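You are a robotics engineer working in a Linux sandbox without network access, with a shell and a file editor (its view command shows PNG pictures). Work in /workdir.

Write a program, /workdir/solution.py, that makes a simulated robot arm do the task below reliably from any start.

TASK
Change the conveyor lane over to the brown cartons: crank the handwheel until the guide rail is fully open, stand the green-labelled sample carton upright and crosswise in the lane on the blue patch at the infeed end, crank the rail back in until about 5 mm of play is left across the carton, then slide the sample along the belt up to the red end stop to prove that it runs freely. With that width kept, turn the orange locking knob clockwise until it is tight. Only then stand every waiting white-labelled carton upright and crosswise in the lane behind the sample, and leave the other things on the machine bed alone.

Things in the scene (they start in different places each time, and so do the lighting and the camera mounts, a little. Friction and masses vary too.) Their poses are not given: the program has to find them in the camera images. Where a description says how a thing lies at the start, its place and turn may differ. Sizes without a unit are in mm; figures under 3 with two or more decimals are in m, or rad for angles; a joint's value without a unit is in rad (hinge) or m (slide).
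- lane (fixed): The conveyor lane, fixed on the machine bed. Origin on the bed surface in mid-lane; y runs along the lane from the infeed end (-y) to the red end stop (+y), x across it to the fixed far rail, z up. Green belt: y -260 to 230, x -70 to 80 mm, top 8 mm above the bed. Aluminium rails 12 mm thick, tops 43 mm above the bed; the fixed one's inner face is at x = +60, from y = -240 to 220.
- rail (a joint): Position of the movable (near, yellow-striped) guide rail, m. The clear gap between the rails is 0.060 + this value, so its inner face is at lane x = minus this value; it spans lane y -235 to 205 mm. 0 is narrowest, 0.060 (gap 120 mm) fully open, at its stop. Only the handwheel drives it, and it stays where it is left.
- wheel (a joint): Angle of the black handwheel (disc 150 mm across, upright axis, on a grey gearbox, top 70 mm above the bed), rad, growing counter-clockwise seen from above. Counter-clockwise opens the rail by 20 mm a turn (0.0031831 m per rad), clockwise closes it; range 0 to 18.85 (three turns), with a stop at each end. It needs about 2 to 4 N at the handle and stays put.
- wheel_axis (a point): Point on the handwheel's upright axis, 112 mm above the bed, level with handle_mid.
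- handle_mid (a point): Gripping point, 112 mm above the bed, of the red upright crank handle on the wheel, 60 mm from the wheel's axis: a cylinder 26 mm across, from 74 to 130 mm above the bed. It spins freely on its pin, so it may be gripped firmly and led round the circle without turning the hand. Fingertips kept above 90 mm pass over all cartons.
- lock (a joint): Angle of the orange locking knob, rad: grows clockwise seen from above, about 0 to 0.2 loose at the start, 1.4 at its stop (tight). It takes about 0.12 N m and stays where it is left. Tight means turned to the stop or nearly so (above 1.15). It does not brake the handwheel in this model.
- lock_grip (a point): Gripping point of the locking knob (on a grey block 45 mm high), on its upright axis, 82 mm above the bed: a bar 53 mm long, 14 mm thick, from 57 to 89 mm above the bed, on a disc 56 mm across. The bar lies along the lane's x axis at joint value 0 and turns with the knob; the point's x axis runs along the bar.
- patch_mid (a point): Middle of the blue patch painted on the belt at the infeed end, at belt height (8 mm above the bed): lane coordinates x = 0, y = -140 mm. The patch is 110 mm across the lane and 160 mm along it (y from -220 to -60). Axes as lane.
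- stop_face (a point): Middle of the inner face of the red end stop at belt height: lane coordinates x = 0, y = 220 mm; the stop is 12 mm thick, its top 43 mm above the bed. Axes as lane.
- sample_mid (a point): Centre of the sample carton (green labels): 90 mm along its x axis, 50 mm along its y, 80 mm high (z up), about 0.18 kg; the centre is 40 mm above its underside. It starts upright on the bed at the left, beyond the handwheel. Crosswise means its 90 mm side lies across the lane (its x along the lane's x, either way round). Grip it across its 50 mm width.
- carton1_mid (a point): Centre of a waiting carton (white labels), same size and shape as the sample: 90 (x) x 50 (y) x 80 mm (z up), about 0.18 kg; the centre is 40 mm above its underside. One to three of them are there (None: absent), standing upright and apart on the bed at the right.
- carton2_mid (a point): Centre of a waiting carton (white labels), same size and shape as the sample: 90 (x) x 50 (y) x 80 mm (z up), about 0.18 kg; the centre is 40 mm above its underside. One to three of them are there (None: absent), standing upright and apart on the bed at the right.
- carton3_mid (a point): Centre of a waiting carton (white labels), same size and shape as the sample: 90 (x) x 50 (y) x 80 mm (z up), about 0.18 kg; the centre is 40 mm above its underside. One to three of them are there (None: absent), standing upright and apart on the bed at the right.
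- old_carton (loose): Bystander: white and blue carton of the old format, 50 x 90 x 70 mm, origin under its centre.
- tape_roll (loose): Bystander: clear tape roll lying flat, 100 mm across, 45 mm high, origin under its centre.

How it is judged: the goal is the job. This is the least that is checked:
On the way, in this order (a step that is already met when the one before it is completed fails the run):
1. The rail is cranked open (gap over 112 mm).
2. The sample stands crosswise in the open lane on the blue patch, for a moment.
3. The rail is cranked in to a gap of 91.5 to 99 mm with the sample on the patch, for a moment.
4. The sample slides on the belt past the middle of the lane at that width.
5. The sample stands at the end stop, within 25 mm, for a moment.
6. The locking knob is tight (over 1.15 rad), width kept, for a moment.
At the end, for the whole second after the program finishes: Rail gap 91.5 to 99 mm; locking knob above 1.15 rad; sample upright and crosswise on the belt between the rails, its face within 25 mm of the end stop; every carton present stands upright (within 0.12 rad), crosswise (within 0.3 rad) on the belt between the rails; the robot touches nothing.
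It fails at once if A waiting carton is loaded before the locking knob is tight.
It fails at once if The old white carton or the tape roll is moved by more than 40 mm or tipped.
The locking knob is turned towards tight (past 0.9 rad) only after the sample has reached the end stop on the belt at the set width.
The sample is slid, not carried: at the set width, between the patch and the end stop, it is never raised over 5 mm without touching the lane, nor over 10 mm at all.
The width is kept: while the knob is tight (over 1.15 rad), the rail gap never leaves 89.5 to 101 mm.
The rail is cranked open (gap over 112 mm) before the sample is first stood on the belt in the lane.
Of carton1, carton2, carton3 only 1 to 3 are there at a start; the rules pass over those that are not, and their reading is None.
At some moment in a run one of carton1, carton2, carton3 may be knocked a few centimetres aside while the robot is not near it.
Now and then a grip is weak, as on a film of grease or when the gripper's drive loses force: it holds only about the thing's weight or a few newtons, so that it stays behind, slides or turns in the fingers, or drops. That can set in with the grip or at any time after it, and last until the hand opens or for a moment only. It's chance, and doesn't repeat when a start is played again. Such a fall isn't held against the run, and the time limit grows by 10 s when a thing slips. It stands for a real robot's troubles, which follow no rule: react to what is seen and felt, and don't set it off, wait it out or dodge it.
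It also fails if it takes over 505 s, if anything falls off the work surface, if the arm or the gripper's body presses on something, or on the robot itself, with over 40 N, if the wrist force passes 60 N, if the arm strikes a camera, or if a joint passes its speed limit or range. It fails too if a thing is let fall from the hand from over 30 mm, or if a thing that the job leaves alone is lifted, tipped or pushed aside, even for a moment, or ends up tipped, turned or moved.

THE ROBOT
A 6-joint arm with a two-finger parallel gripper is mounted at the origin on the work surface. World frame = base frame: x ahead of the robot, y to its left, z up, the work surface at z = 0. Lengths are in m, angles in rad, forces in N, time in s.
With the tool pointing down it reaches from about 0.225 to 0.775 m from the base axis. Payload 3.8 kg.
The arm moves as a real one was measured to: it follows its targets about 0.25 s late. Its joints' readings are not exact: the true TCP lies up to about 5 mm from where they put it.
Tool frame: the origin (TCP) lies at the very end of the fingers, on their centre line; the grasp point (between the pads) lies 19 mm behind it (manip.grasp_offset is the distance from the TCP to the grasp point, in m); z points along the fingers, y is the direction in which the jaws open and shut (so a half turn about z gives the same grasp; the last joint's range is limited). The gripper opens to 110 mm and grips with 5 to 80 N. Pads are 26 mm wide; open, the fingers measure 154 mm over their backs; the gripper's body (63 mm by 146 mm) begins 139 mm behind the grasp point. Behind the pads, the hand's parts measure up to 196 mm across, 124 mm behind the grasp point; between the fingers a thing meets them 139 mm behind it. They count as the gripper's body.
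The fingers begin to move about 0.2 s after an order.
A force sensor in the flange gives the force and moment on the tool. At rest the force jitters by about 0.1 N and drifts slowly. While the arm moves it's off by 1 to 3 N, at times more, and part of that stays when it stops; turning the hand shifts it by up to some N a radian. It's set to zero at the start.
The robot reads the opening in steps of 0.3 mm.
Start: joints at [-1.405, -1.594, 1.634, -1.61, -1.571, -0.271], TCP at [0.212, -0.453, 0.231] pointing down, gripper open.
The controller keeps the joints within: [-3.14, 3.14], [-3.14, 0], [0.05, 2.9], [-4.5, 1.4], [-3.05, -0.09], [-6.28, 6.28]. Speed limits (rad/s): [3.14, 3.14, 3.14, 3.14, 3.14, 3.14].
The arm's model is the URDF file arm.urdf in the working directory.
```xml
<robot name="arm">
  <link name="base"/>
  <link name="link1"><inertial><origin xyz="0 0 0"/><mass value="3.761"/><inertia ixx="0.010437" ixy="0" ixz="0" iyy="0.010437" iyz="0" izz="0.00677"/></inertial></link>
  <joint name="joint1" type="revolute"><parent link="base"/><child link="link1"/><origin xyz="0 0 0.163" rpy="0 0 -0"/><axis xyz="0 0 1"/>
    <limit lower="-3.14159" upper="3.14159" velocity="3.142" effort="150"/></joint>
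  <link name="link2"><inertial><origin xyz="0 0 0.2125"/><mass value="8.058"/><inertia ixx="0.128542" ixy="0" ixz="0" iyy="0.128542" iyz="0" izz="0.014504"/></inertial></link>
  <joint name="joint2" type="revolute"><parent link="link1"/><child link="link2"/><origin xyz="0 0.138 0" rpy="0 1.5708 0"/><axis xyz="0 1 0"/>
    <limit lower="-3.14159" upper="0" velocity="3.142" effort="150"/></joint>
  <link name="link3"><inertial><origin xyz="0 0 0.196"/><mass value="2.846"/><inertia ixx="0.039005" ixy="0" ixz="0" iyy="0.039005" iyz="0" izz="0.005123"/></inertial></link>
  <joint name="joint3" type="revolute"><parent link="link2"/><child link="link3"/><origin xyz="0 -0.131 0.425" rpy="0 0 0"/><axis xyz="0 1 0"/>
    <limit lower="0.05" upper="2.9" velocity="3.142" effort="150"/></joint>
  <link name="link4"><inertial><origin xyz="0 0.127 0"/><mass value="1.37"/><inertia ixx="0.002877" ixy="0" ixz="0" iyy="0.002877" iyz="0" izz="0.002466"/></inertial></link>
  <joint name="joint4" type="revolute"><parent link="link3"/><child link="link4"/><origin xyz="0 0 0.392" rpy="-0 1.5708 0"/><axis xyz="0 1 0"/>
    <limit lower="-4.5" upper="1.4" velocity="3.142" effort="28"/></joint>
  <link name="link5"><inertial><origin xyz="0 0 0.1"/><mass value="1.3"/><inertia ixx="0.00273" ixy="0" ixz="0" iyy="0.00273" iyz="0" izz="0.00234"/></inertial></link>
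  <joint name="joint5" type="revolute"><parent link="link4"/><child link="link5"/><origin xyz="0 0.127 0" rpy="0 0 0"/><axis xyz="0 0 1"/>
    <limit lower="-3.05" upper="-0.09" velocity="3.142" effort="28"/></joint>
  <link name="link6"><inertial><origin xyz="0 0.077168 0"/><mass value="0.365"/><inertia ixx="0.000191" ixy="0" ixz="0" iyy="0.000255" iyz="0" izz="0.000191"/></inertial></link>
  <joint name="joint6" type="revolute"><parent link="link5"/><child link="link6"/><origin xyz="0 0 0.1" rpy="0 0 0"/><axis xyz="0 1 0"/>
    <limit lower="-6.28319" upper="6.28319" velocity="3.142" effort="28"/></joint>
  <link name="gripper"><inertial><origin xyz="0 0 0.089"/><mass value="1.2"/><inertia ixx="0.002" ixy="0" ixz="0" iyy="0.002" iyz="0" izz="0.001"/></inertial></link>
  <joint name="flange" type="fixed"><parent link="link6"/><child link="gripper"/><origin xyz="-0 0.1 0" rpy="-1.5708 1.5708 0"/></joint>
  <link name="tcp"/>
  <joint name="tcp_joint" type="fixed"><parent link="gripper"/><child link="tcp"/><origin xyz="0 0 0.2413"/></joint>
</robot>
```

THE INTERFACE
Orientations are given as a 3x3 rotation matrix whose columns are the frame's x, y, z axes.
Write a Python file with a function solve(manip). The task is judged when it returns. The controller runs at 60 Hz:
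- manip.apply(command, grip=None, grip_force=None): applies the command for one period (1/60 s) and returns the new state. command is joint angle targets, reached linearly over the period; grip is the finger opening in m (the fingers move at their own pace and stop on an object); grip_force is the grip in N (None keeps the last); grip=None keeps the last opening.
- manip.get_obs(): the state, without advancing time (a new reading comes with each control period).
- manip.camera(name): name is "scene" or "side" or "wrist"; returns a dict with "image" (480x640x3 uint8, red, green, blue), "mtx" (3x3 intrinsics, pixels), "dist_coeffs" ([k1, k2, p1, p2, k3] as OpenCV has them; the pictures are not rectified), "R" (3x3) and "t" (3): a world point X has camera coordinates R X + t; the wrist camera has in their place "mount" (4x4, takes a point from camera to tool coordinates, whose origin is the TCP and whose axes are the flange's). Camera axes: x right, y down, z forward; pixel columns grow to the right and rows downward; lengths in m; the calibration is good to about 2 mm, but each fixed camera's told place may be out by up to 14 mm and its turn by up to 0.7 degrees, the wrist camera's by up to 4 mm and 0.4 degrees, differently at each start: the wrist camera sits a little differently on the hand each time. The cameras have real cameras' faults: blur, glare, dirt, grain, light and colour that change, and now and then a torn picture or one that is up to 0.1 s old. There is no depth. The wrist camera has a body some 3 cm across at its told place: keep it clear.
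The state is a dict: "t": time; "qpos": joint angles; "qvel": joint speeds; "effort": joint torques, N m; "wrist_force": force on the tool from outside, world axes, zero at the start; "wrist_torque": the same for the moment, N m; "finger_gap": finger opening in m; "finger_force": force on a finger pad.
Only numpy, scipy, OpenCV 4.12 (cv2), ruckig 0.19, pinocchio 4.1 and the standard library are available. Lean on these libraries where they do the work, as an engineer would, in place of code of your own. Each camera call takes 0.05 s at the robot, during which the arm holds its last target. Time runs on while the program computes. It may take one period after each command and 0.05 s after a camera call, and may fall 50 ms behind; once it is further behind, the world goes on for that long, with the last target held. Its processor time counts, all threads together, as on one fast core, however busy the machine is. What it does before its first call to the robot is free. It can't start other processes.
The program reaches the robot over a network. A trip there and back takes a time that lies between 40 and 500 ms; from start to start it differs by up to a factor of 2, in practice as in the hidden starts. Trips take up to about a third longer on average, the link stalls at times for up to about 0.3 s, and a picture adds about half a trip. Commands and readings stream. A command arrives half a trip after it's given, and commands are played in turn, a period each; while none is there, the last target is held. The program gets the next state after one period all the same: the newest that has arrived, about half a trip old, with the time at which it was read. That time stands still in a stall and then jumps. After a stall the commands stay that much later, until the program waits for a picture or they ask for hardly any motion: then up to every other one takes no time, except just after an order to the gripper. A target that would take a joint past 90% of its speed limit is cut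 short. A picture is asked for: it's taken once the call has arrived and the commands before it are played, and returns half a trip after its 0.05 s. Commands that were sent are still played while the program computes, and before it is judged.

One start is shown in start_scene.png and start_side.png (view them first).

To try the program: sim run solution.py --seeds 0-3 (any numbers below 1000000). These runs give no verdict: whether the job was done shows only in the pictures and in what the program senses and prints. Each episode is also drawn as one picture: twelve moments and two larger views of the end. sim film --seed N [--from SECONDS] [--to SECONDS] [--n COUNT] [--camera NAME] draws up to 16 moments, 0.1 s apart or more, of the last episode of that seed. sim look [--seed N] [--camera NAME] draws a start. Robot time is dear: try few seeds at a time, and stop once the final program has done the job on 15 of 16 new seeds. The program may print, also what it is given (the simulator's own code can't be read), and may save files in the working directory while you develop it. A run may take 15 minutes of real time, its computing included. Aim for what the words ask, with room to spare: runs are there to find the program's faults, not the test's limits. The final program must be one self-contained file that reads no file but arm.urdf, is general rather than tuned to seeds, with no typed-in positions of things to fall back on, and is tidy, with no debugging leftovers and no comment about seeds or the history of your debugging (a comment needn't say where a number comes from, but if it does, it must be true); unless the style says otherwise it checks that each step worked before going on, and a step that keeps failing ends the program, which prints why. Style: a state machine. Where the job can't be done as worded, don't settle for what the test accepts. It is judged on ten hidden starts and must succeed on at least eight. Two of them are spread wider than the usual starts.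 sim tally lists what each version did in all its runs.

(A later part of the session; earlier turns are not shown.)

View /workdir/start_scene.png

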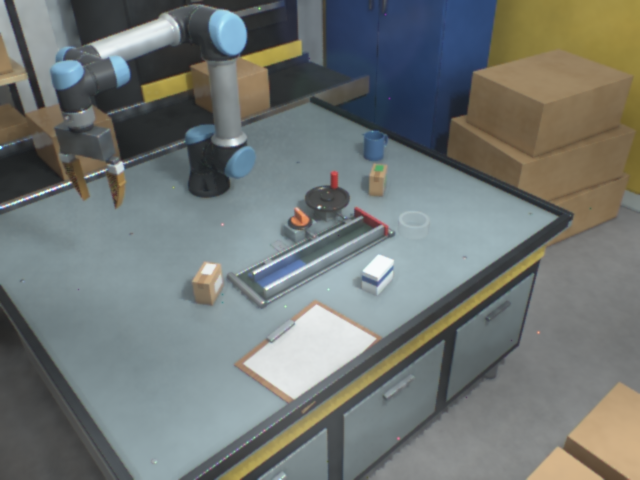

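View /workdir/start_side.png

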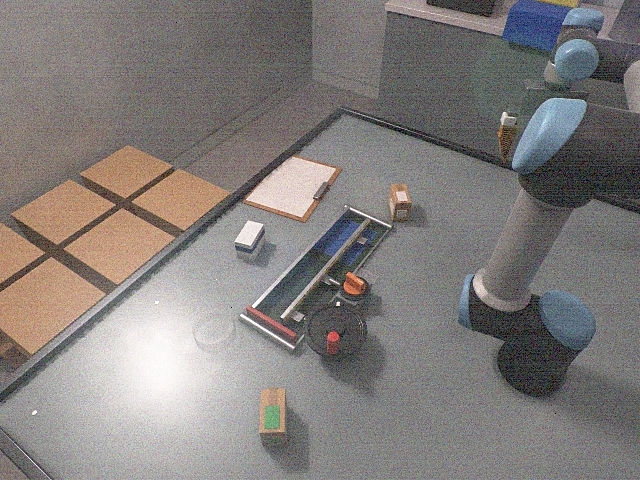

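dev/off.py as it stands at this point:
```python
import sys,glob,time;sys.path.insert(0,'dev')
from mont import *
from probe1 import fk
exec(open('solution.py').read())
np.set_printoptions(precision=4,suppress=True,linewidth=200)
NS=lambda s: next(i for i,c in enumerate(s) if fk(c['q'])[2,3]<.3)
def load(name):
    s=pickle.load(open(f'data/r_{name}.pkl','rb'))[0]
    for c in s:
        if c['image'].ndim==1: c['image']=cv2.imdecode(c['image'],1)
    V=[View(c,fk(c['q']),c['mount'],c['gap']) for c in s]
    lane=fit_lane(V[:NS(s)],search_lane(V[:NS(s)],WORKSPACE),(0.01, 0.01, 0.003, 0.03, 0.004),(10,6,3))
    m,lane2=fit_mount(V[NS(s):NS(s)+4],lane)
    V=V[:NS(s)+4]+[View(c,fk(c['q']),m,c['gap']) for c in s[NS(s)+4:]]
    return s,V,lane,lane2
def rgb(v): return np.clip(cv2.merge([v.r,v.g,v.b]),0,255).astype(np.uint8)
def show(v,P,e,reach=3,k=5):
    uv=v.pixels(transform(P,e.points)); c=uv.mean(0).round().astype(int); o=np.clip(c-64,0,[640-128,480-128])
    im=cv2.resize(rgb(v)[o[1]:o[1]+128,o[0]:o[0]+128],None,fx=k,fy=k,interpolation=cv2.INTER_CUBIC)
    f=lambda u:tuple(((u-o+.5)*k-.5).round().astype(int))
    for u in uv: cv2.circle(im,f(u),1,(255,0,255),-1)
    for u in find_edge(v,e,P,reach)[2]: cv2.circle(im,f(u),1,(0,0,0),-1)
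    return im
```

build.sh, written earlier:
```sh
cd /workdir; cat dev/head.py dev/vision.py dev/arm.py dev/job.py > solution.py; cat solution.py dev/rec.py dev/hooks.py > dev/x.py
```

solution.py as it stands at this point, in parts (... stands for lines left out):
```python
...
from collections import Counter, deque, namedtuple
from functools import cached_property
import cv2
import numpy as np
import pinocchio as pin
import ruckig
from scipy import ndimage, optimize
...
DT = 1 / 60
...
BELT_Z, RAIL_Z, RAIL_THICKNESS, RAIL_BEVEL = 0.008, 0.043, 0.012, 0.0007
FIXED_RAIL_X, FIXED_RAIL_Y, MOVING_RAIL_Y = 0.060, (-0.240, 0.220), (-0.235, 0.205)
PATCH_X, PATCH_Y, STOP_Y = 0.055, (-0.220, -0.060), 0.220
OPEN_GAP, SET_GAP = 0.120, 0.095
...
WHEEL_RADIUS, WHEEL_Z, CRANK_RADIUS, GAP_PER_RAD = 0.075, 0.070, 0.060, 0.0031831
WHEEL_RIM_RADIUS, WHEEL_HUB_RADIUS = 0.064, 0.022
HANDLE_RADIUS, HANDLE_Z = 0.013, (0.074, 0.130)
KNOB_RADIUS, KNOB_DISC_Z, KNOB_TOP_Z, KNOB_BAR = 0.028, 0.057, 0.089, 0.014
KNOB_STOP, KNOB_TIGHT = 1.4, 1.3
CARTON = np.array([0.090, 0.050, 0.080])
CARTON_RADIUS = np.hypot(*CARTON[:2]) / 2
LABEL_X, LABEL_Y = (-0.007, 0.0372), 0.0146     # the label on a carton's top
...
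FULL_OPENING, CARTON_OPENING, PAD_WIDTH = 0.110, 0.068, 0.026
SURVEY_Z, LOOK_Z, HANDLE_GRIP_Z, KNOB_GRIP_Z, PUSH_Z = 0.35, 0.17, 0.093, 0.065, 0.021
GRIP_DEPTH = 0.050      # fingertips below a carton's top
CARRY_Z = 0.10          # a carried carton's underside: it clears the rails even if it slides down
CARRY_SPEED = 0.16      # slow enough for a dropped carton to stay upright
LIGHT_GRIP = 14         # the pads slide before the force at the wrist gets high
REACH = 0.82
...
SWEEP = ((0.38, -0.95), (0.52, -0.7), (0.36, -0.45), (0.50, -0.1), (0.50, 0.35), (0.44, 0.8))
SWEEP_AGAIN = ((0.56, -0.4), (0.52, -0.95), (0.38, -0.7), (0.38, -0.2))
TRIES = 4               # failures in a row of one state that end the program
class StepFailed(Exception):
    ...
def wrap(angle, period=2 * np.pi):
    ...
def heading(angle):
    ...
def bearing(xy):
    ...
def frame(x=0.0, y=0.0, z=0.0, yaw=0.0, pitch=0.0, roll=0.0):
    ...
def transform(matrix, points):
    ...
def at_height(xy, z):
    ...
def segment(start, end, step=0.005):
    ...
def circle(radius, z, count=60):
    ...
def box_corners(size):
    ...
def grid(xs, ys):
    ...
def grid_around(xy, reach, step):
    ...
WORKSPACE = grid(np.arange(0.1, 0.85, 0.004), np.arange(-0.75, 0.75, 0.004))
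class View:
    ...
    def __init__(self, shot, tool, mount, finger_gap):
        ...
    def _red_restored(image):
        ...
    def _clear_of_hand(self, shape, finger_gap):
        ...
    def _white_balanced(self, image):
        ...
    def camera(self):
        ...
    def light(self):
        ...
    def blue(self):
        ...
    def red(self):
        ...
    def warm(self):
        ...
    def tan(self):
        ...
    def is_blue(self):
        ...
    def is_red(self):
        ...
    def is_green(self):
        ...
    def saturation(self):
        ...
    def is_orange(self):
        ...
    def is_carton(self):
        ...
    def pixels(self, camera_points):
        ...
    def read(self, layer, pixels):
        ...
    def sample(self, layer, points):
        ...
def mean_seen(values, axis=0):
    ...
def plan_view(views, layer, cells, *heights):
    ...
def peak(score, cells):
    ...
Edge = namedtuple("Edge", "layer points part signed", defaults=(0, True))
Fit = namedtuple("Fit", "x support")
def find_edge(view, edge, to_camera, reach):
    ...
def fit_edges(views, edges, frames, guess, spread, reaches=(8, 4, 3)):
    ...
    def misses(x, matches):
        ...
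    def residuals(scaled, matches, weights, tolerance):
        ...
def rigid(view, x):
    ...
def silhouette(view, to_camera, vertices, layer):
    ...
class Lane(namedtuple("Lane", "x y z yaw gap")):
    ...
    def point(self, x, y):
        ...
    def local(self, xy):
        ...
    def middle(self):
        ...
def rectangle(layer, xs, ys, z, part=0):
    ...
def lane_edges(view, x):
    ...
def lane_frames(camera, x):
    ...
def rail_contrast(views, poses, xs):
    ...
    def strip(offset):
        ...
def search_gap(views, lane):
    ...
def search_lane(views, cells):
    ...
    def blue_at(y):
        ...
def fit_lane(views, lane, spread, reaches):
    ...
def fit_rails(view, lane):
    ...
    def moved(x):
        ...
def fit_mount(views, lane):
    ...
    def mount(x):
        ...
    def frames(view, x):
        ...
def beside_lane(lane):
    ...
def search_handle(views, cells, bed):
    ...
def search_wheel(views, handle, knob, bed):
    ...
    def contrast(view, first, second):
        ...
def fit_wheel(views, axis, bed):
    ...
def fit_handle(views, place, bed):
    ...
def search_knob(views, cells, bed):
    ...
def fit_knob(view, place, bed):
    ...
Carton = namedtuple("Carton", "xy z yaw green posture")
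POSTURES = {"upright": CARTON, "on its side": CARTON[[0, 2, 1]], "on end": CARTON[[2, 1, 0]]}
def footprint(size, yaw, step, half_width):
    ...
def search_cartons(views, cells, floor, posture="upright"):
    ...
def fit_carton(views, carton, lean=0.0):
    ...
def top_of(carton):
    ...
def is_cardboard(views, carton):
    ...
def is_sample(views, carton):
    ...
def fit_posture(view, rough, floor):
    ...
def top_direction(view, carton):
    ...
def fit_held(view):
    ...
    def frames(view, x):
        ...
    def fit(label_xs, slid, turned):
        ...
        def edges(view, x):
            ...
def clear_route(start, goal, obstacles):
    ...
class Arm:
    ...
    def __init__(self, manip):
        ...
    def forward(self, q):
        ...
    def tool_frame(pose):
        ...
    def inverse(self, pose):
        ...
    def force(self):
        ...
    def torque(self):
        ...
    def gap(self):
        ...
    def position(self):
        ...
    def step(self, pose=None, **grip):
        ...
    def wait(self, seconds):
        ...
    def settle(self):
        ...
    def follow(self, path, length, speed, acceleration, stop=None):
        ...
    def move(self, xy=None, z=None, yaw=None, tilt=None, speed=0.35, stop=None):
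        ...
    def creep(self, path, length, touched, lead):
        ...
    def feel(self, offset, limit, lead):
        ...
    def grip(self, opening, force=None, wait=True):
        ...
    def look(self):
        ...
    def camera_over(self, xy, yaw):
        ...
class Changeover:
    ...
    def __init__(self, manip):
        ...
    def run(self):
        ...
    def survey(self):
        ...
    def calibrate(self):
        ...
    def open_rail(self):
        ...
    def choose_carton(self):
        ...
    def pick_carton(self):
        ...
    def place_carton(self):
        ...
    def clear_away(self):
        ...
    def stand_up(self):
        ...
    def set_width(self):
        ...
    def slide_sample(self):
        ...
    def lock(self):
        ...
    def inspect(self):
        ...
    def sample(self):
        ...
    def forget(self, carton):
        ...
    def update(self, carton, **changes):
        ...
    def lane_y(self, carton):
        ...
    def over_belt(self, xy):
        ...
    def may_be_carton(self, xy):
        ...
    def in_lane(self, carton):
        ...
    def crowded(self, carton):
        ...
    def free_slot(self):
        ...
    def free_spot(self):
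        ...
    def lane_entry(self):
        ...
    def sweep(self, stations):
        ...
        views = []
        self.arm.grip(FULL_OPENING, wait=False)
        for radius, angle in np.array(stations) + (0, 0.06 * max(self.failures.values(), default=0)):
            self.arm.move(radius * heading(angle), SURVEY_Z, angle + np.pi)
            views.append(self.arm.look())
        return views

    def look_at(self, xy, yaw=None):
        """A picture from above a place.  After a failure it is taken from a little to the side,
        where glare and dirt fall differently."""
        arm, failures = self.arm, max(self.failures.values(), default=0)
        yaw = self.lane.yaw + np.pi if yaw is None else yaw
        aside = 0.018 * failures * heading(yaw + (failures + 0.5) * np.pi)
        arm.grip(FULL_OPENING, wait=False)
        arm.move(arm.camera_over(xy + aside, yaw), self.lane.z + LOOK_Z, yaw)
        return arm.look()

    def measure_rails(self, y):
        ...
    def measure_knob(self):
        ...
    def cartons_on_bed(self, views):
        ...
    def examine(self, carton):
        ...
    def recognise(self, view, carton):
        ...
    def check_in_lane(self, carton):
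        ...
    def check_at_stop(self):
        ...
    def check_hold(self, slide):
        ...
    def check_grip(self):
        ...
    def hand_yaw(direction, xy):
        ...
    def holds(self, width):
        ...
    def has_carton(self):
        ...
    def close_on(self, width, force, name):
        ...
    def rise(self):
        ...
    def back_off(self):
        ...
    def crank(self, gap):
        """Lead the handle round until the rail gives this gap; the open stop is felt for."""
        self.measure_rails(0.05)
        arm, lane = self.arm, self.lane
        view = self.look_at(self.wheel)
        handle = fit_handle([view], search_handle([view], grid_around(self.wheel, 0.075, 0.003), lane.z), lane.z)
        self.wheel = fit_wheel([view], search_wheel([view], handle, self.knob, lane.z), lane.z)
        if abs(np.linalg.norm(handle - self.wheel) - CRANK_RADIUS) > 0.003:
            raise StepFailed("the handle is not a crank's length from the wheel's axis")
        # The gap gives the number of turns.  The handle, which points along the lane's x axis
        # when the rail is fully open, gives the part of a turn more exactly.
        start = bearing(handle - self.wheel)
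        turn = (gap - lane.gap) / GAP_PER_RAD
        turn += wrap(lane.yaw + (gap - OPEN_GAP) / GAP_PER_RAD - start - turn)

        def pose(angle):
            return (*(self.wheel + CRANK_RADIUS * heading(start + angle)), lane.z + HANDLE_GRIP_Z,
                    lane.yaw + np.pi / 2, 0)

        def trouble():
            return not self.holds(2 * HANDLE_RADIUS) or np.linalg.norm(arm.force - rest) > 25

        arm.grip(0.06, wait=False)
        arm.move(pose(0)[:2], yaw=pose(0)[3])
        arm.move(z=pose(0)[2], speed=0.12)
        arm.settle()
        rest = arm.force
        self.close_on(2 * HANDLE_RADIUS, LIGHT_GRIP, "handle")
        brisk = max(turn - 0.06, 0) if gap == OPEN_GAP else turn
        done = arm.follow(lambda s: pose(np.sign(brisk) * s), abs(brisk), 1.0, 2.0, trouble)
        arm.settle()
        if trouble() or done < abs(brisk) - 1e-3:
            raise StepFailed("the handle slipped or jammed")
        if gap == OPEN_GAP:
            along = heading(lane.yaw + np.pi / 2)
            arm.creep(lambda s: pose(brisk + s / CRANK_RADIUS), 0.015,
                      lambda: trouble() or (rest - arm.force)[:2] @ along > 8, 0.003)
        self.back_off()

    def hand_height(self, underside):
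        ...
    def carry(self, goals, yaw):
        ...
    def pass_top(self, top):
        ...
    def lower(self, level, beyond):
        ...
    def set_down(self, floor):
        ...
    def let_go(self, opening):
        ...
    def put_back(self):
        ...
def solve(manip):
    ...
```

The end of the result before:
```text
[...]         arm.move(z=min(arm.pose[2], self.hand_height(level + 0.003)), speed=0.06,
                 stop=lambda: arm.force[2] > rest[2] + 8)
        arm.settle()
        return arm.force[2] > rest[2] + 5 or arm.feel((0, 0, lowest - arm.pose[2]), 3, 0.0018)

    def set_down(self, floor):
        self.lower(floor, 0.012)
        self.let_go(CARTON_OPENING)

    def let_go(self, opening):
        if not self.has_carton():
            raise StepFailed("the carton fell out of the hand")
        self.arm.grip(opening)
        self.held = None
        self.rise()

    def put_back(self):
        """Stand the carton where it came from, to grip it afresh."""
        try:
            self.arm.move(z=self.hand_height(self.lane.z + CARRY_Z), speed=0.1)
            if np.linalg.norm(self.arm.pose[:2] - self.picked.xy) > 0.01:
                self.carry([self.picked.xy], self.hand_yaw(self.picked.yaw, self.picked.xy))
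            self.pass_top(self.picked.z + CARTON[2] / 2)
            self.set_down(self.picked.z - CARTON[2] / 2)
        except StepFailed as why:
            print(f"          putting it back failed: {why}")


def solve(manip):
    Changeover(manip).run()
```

```bash
cd /workdir && cat > dev/t12.py <<'E'
from off import *
s,V,l0,lane=load('9c4c9d'); k=NS(s); B=beside_lane(l0)
kn=search_knob(V[:k],B,l0.z); h=search_handle(V[:k],B,l0.z); w=search_wheel(V[:k],h,kn,l0.z)
tiles=[]
for v,cc in list(zip(V,s))[k+4:]:
    p=v.camera[:2,3]
    if cc['gap']>.1 and np.linalg.norm(p-w)<.06:
        print(v.camera[:3,3].round(3), v.mtx[0,0])
        im=np.clip(cv2.merge([v.b,v.g,v.r]),0,255).astype(np.uint8)
        red=np.clip(v.red*4+60,0,255).astype(np.uint8); rg=np.clip((v.r-v.g)*4+60,0,255).astype(np.uint8)
        tiles.append(np.hstack([im,cv2.merge([red]*3),cv2.merge([np.uint8(v.is_red*255)]*3)])[:380])
cv2.imwrite('m.png',np.vstack(tiles[:4]))
E
PYTHONPATH=dev:. python3 dev/t12.py
```

View /workdir/m.png

```text
Traceback (most recent call last):
  File "/workdir/dev/t12.py", line 1, in <module>
    from off import *
  File "/workdir/dev/off.py", line 2, in <module>
    from mont import *
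  File "/workdir/dev/mont.py", line 1, in <module>
    import sys,pickle,cv2,numpy as np
ModuleNotFoundError: No module named 'cv2'
```

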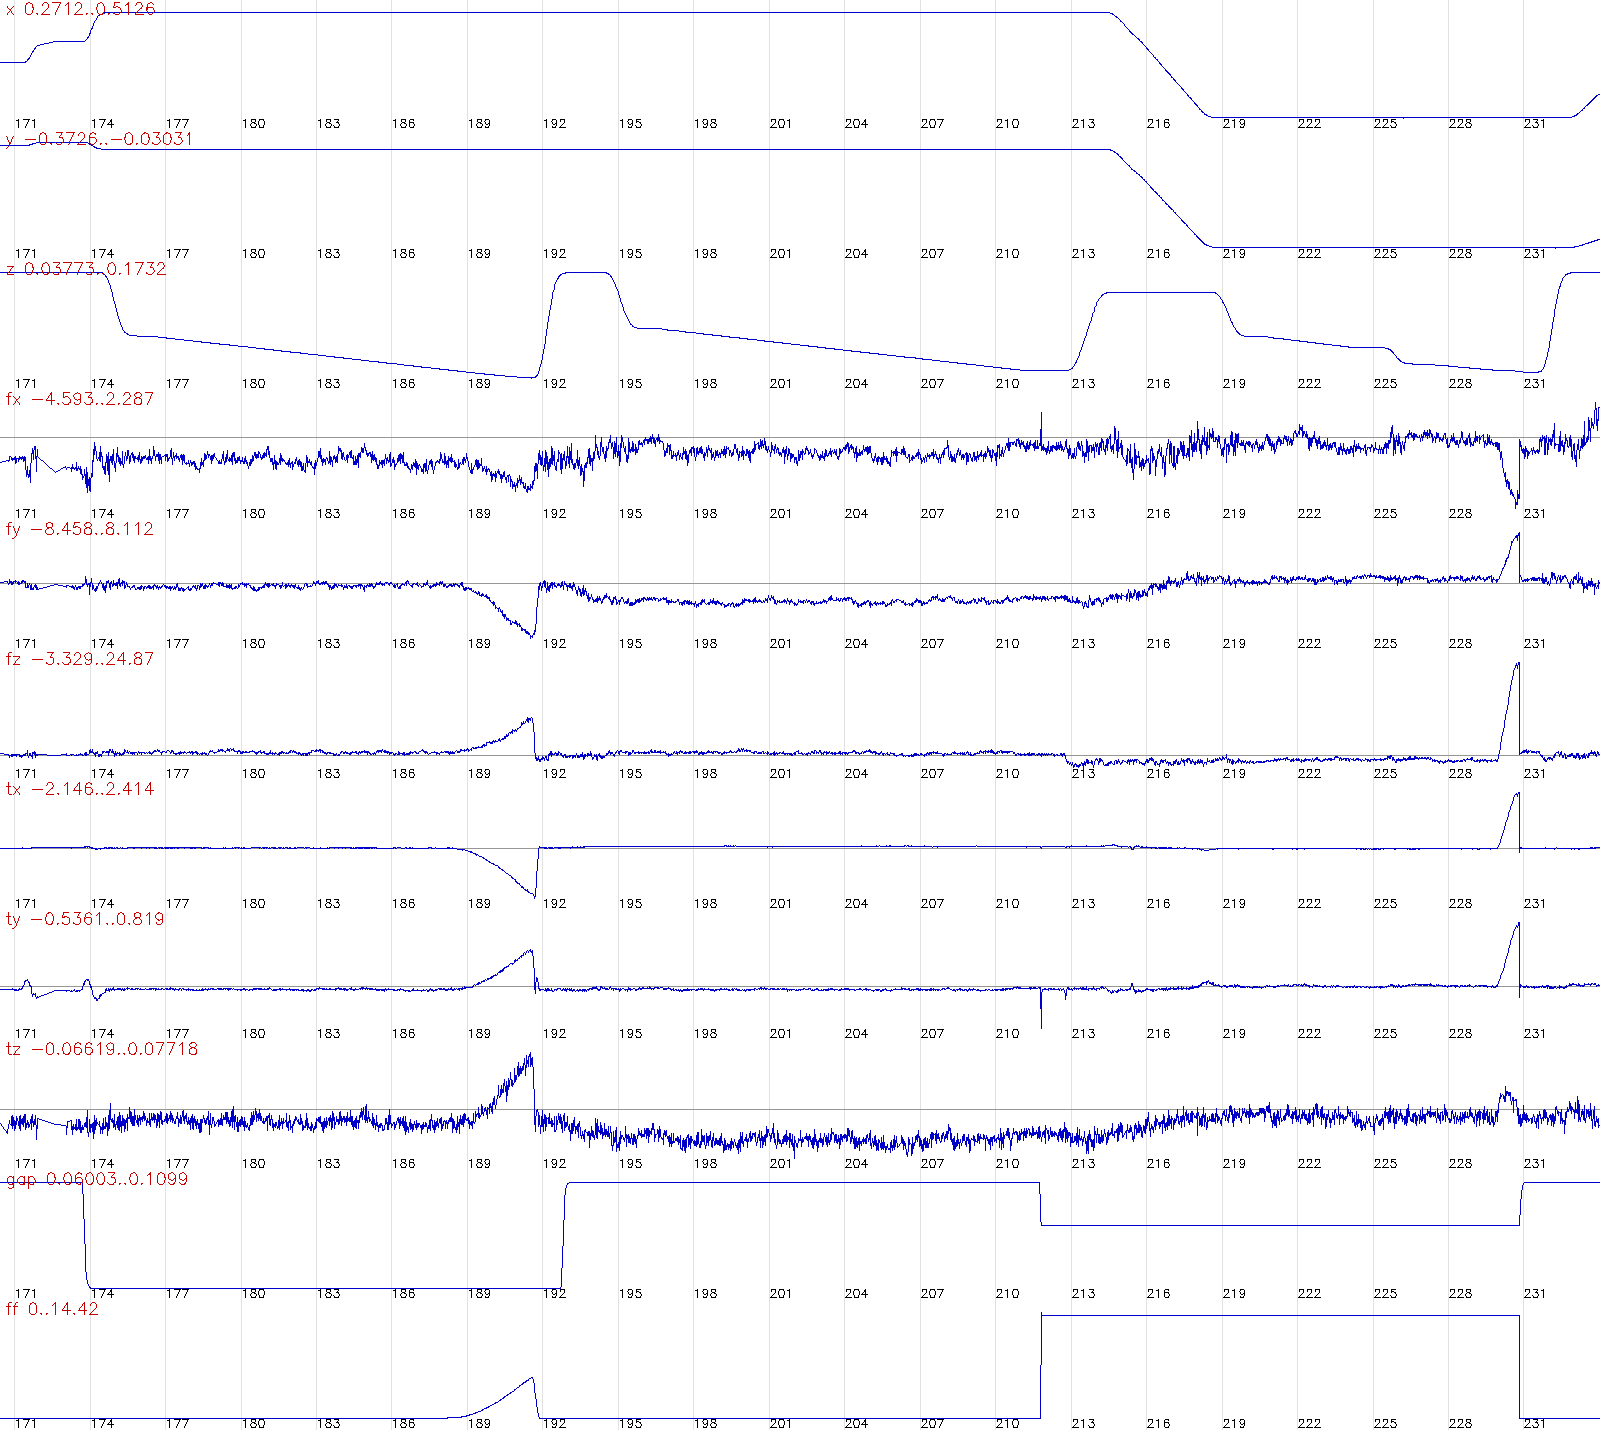

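```bash
cd /workdir && python3 dev/t12.py
```

View /workdir/m.png

```text
[0.457 0.166 0.394] 333.73333333333335
[0.458 0.184 0.394] 333.73333333333335
[0.456 0.13  0.394] 333.73333333333335
[0.457 0.164 0.394] 333.73333333333335
```

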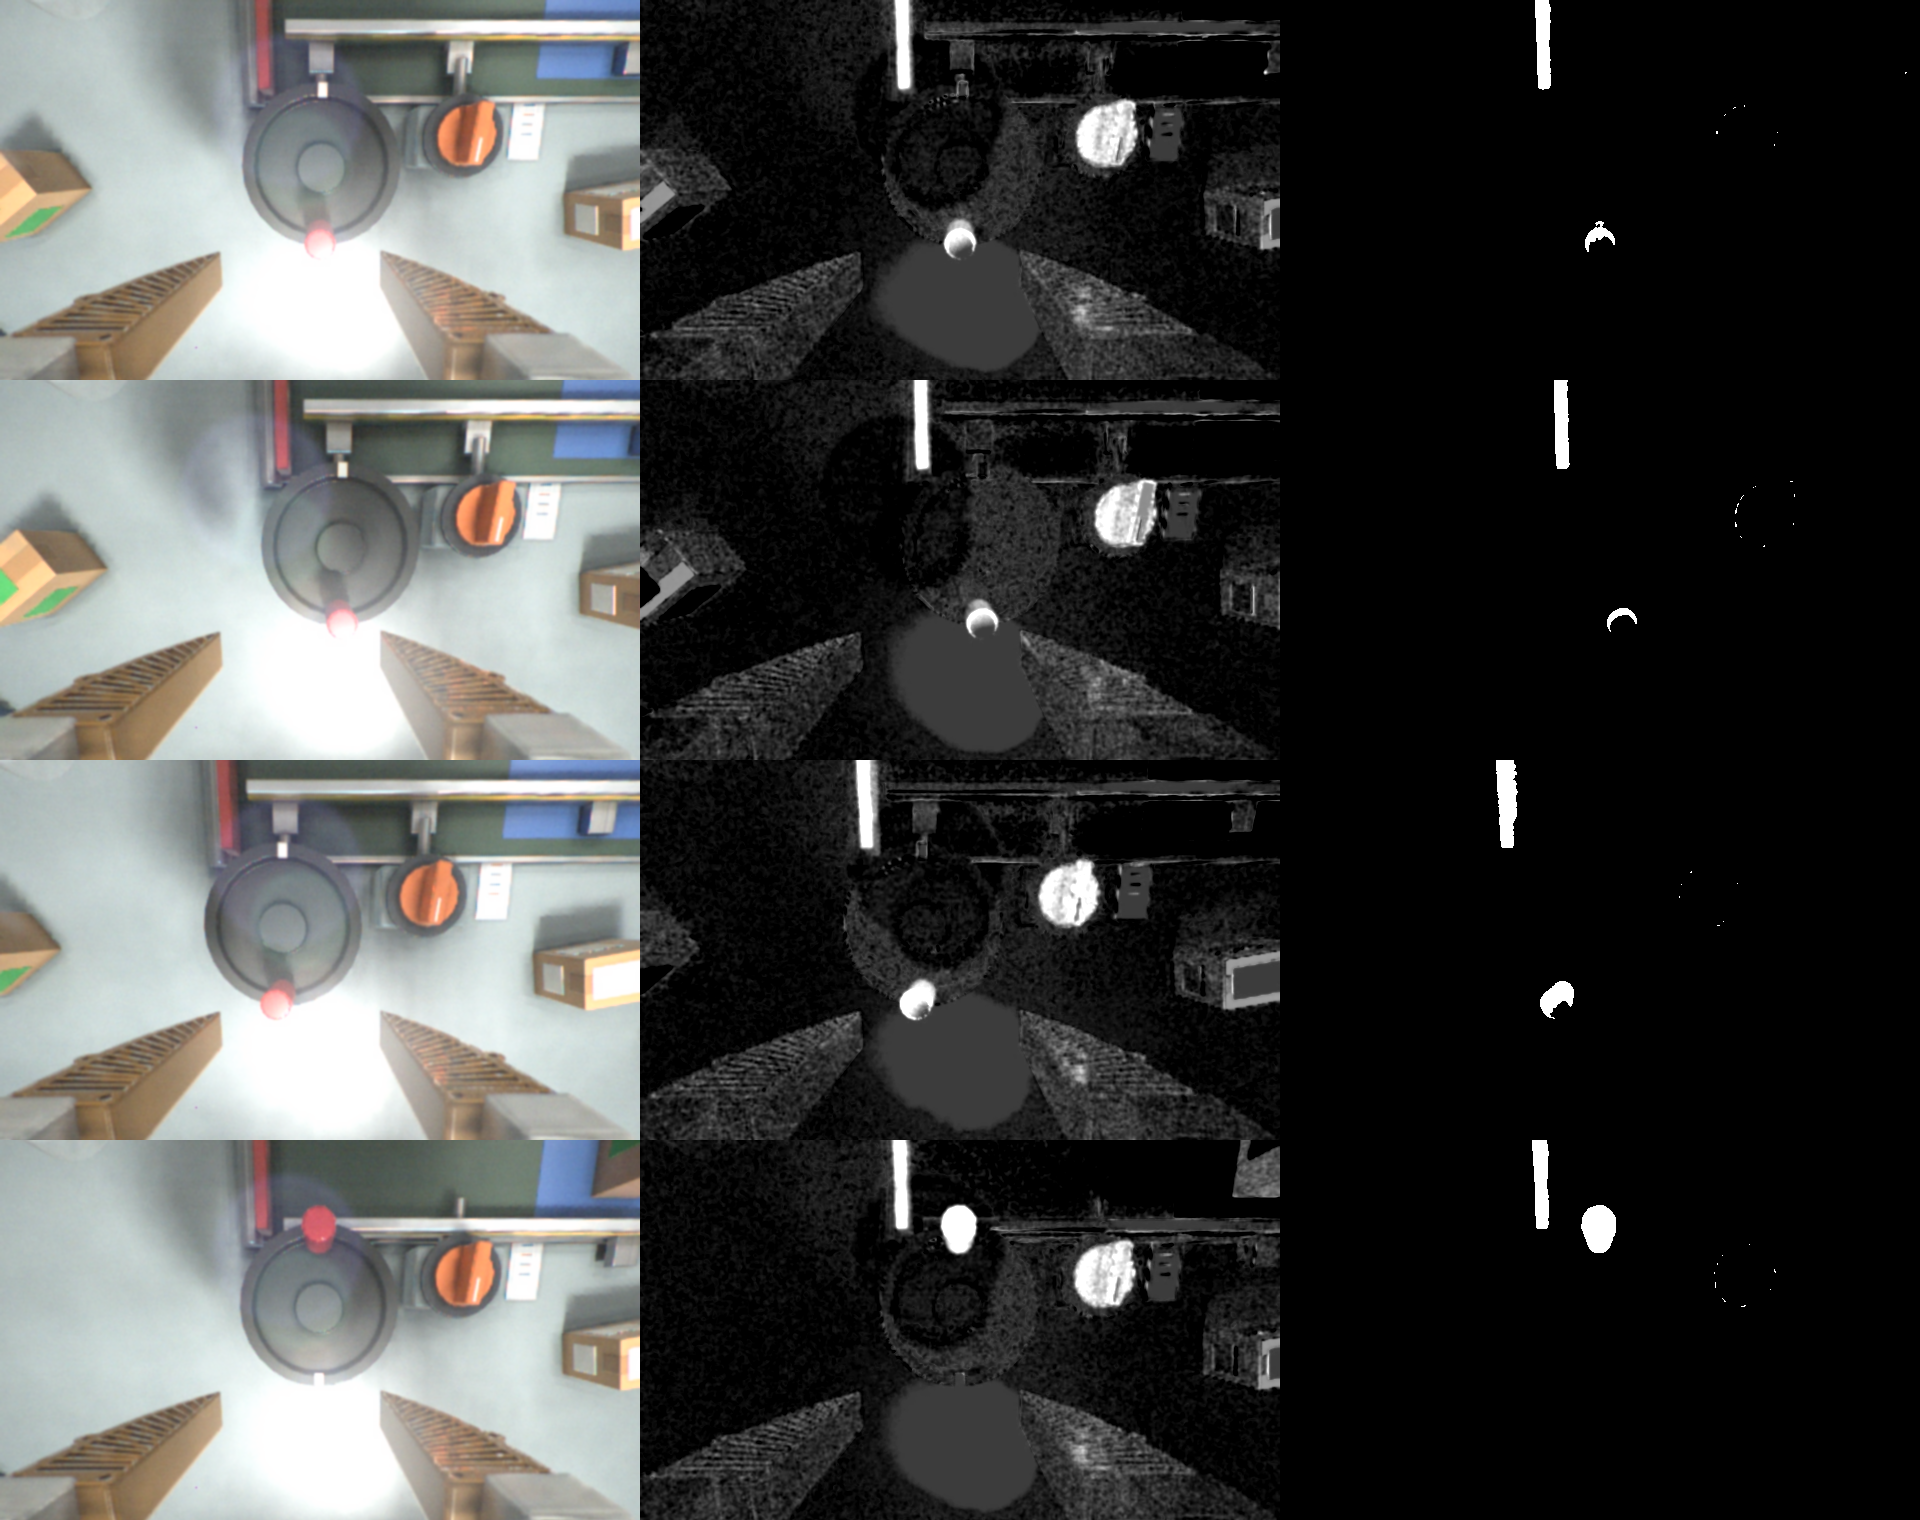

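```bash
cd /workdir && python3 - <<'E'
p='dev/job.py'; s=open(p).read()
s=s.replace('''    def look_at(self, xy, yaw=None):
        """A picture from above a place.  After a failure it is taken from a little to the side,
        where glare and dirt fall differently."""''','''    def look_at(self, xy, yaw=None, sidestep=0.018):
        """A picture from above a place.  Each failure takes it a step farther to one side or the
        other, where glare and dirt fall differently."""''')
s=s.replace("aside = 0.018 * failures","aside = sidestep * failures")
s=s.replace("view = self.look_at(self.wheel)","view = self.look_at(self.wheel, sidestep=0.045)")
open(p,'w').write(s)
E
sh dev/build.sh
python3 - <<'E'
import ast,re
s=open('/workdir/solution.py').read(); t=ast.parse(s)
names=[n.name for n in ast.walk(t) if isinstance(n,(ast.FunctionDef,ast.ClassDef))]+re.findall(r'\b[A-Z][A-Z_]{1,}\b',s)
print([n for n in set(names) if len(re.findall(r'\b'+n+r'\b',s))<2])
print(max(map(len,s.splitlines())), re.findall(r'(?i).*(?:seed|debug|todo).*',s))
E
sim run solution.py --seeds 300-307 > log300.txt 2>&1; grep -E "^seed|peaks|fail|Stop|gap |knob at|met a|no room|changed|clear_away|Error" log300.txt | cut -c1-220
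```

```text
['INTER_LINEAR', 'MORPH_OPEN', 'BORDER_CONSTANT', 'INTER_NEAREST', 'MORPH_CLOSE']
119 []
seed 300: ran (273.47 s, 3.69 s of it while the program computed)
  peaks (forces smoothed over 0.04 s; joint_speed as a share of its limit): {'wrist_N': 17.14, 'joint_speed': 0.57}
              knob at 1.40 rad
              gap 95.9 mm, cartons at lane y 196, 81, -34 mm
    The lane is changed over.
seed 301: ran (228.29 s, 3.38 s of it while the program computed)
  peaks (forces smoothed over 0.04 s; joint_speed as a share of its limit): {'wrist_N': 19.93, 'joint_speed': 0.57}
              knob at 1.38 rad
              gap 95.2 mm, cartons at lane y 196, 81 mm
    The lane is changed over.
seed 302: ran (274.48 s, 4.1 s of it while the program computed)
  peaks (forces smoothed over 0.04 s; joint_speed as a share of its limit): {'wrist_N': 18.79, 'joint_speed': 0.6}
              knob at 1.37 rad
              gap 96.0 mm, cartons at lane y 195, 79, -40 mm
    The lane is changed over.
seed 303: ran (224.46 s, 3.47 s of it while the program computed)
  peaks (forces smoothed over 0.04 s; joint_speed as a share of its limit): {'wrist_N': 18.8, 'joint_speed': 0.59}
              knob at 1.40 rad
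              gap 95.1 mm, cartons at lane y 195, 80 mm
    The lane is changed over.
seed 304: ran (290.0 s, 4.18 s of it while the program computed)
  peaks (forces smoothed over 0.04 s; joint_speed as a share of its limit): {'wrist_N': 18.81, 'joint_speed': 0.56}
              knob at 1.41 rad
              gap 96.1 mm, cartons at lane y 195, 81, -34, -149 mm
    The lane is changed over.
seed 305: ran (306.16 s, 4.99 s of it while the program computed)
  peaks (forces smoothed over 0.04 s; joint_speed as a share of its limit): {'wrist_N': 21.04, 'joint_speed': 0.59}
              knob at 1.42 rad
              gap 95.3 mm, cartons at lane y 196, 81, -40, -160 mm
    The lane is changed over.
seed 306: ran (233.89 s, 2.97 s of it while the program computed)
  peaks (forces smoothed over 0.04 s; joint_speed as a share of its limit): {'wrist_N': 19.23, 'joint_speed': 0.59}
              knob at 1.44 rad
              gap 95.1 mm, cartons at lane y 196, 81 mm
    The lane is changed over.
seed 307: ran (311.76 s, 4.24 s of it while the program computed)
  peaks (forces smoothed over 0.04 s; joint_speed as a share of its limit): {'wrist_N': 16.94, 'joint_speed': 0.58}
              knob at 1.39 rad
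              gap 95.0 mm, cartons at lane y 195, 80, -40, -155 mm
    The lane is changed over.
seed 300 drawn, picture: /workdir/pics/film_61_300.png
seed 301 drawn, picture: /workdir/pics/film_61_301.png
seed 302 drawn, picture: /workdir/pics/film_61_302.png
seed 303 drawn, picture: /workdir/pics/film_61_303.png
seed 304 drawn, picture: /workdir/pics/film_61_304.png
seed 305 drawn, picture: /workdir/pics/film_61_305.png
seed 306 drawn, picture: /workdir/pics/film_61_306.png
seed 307 drawn, picture: /workdir/pics/film_61_307.png
```

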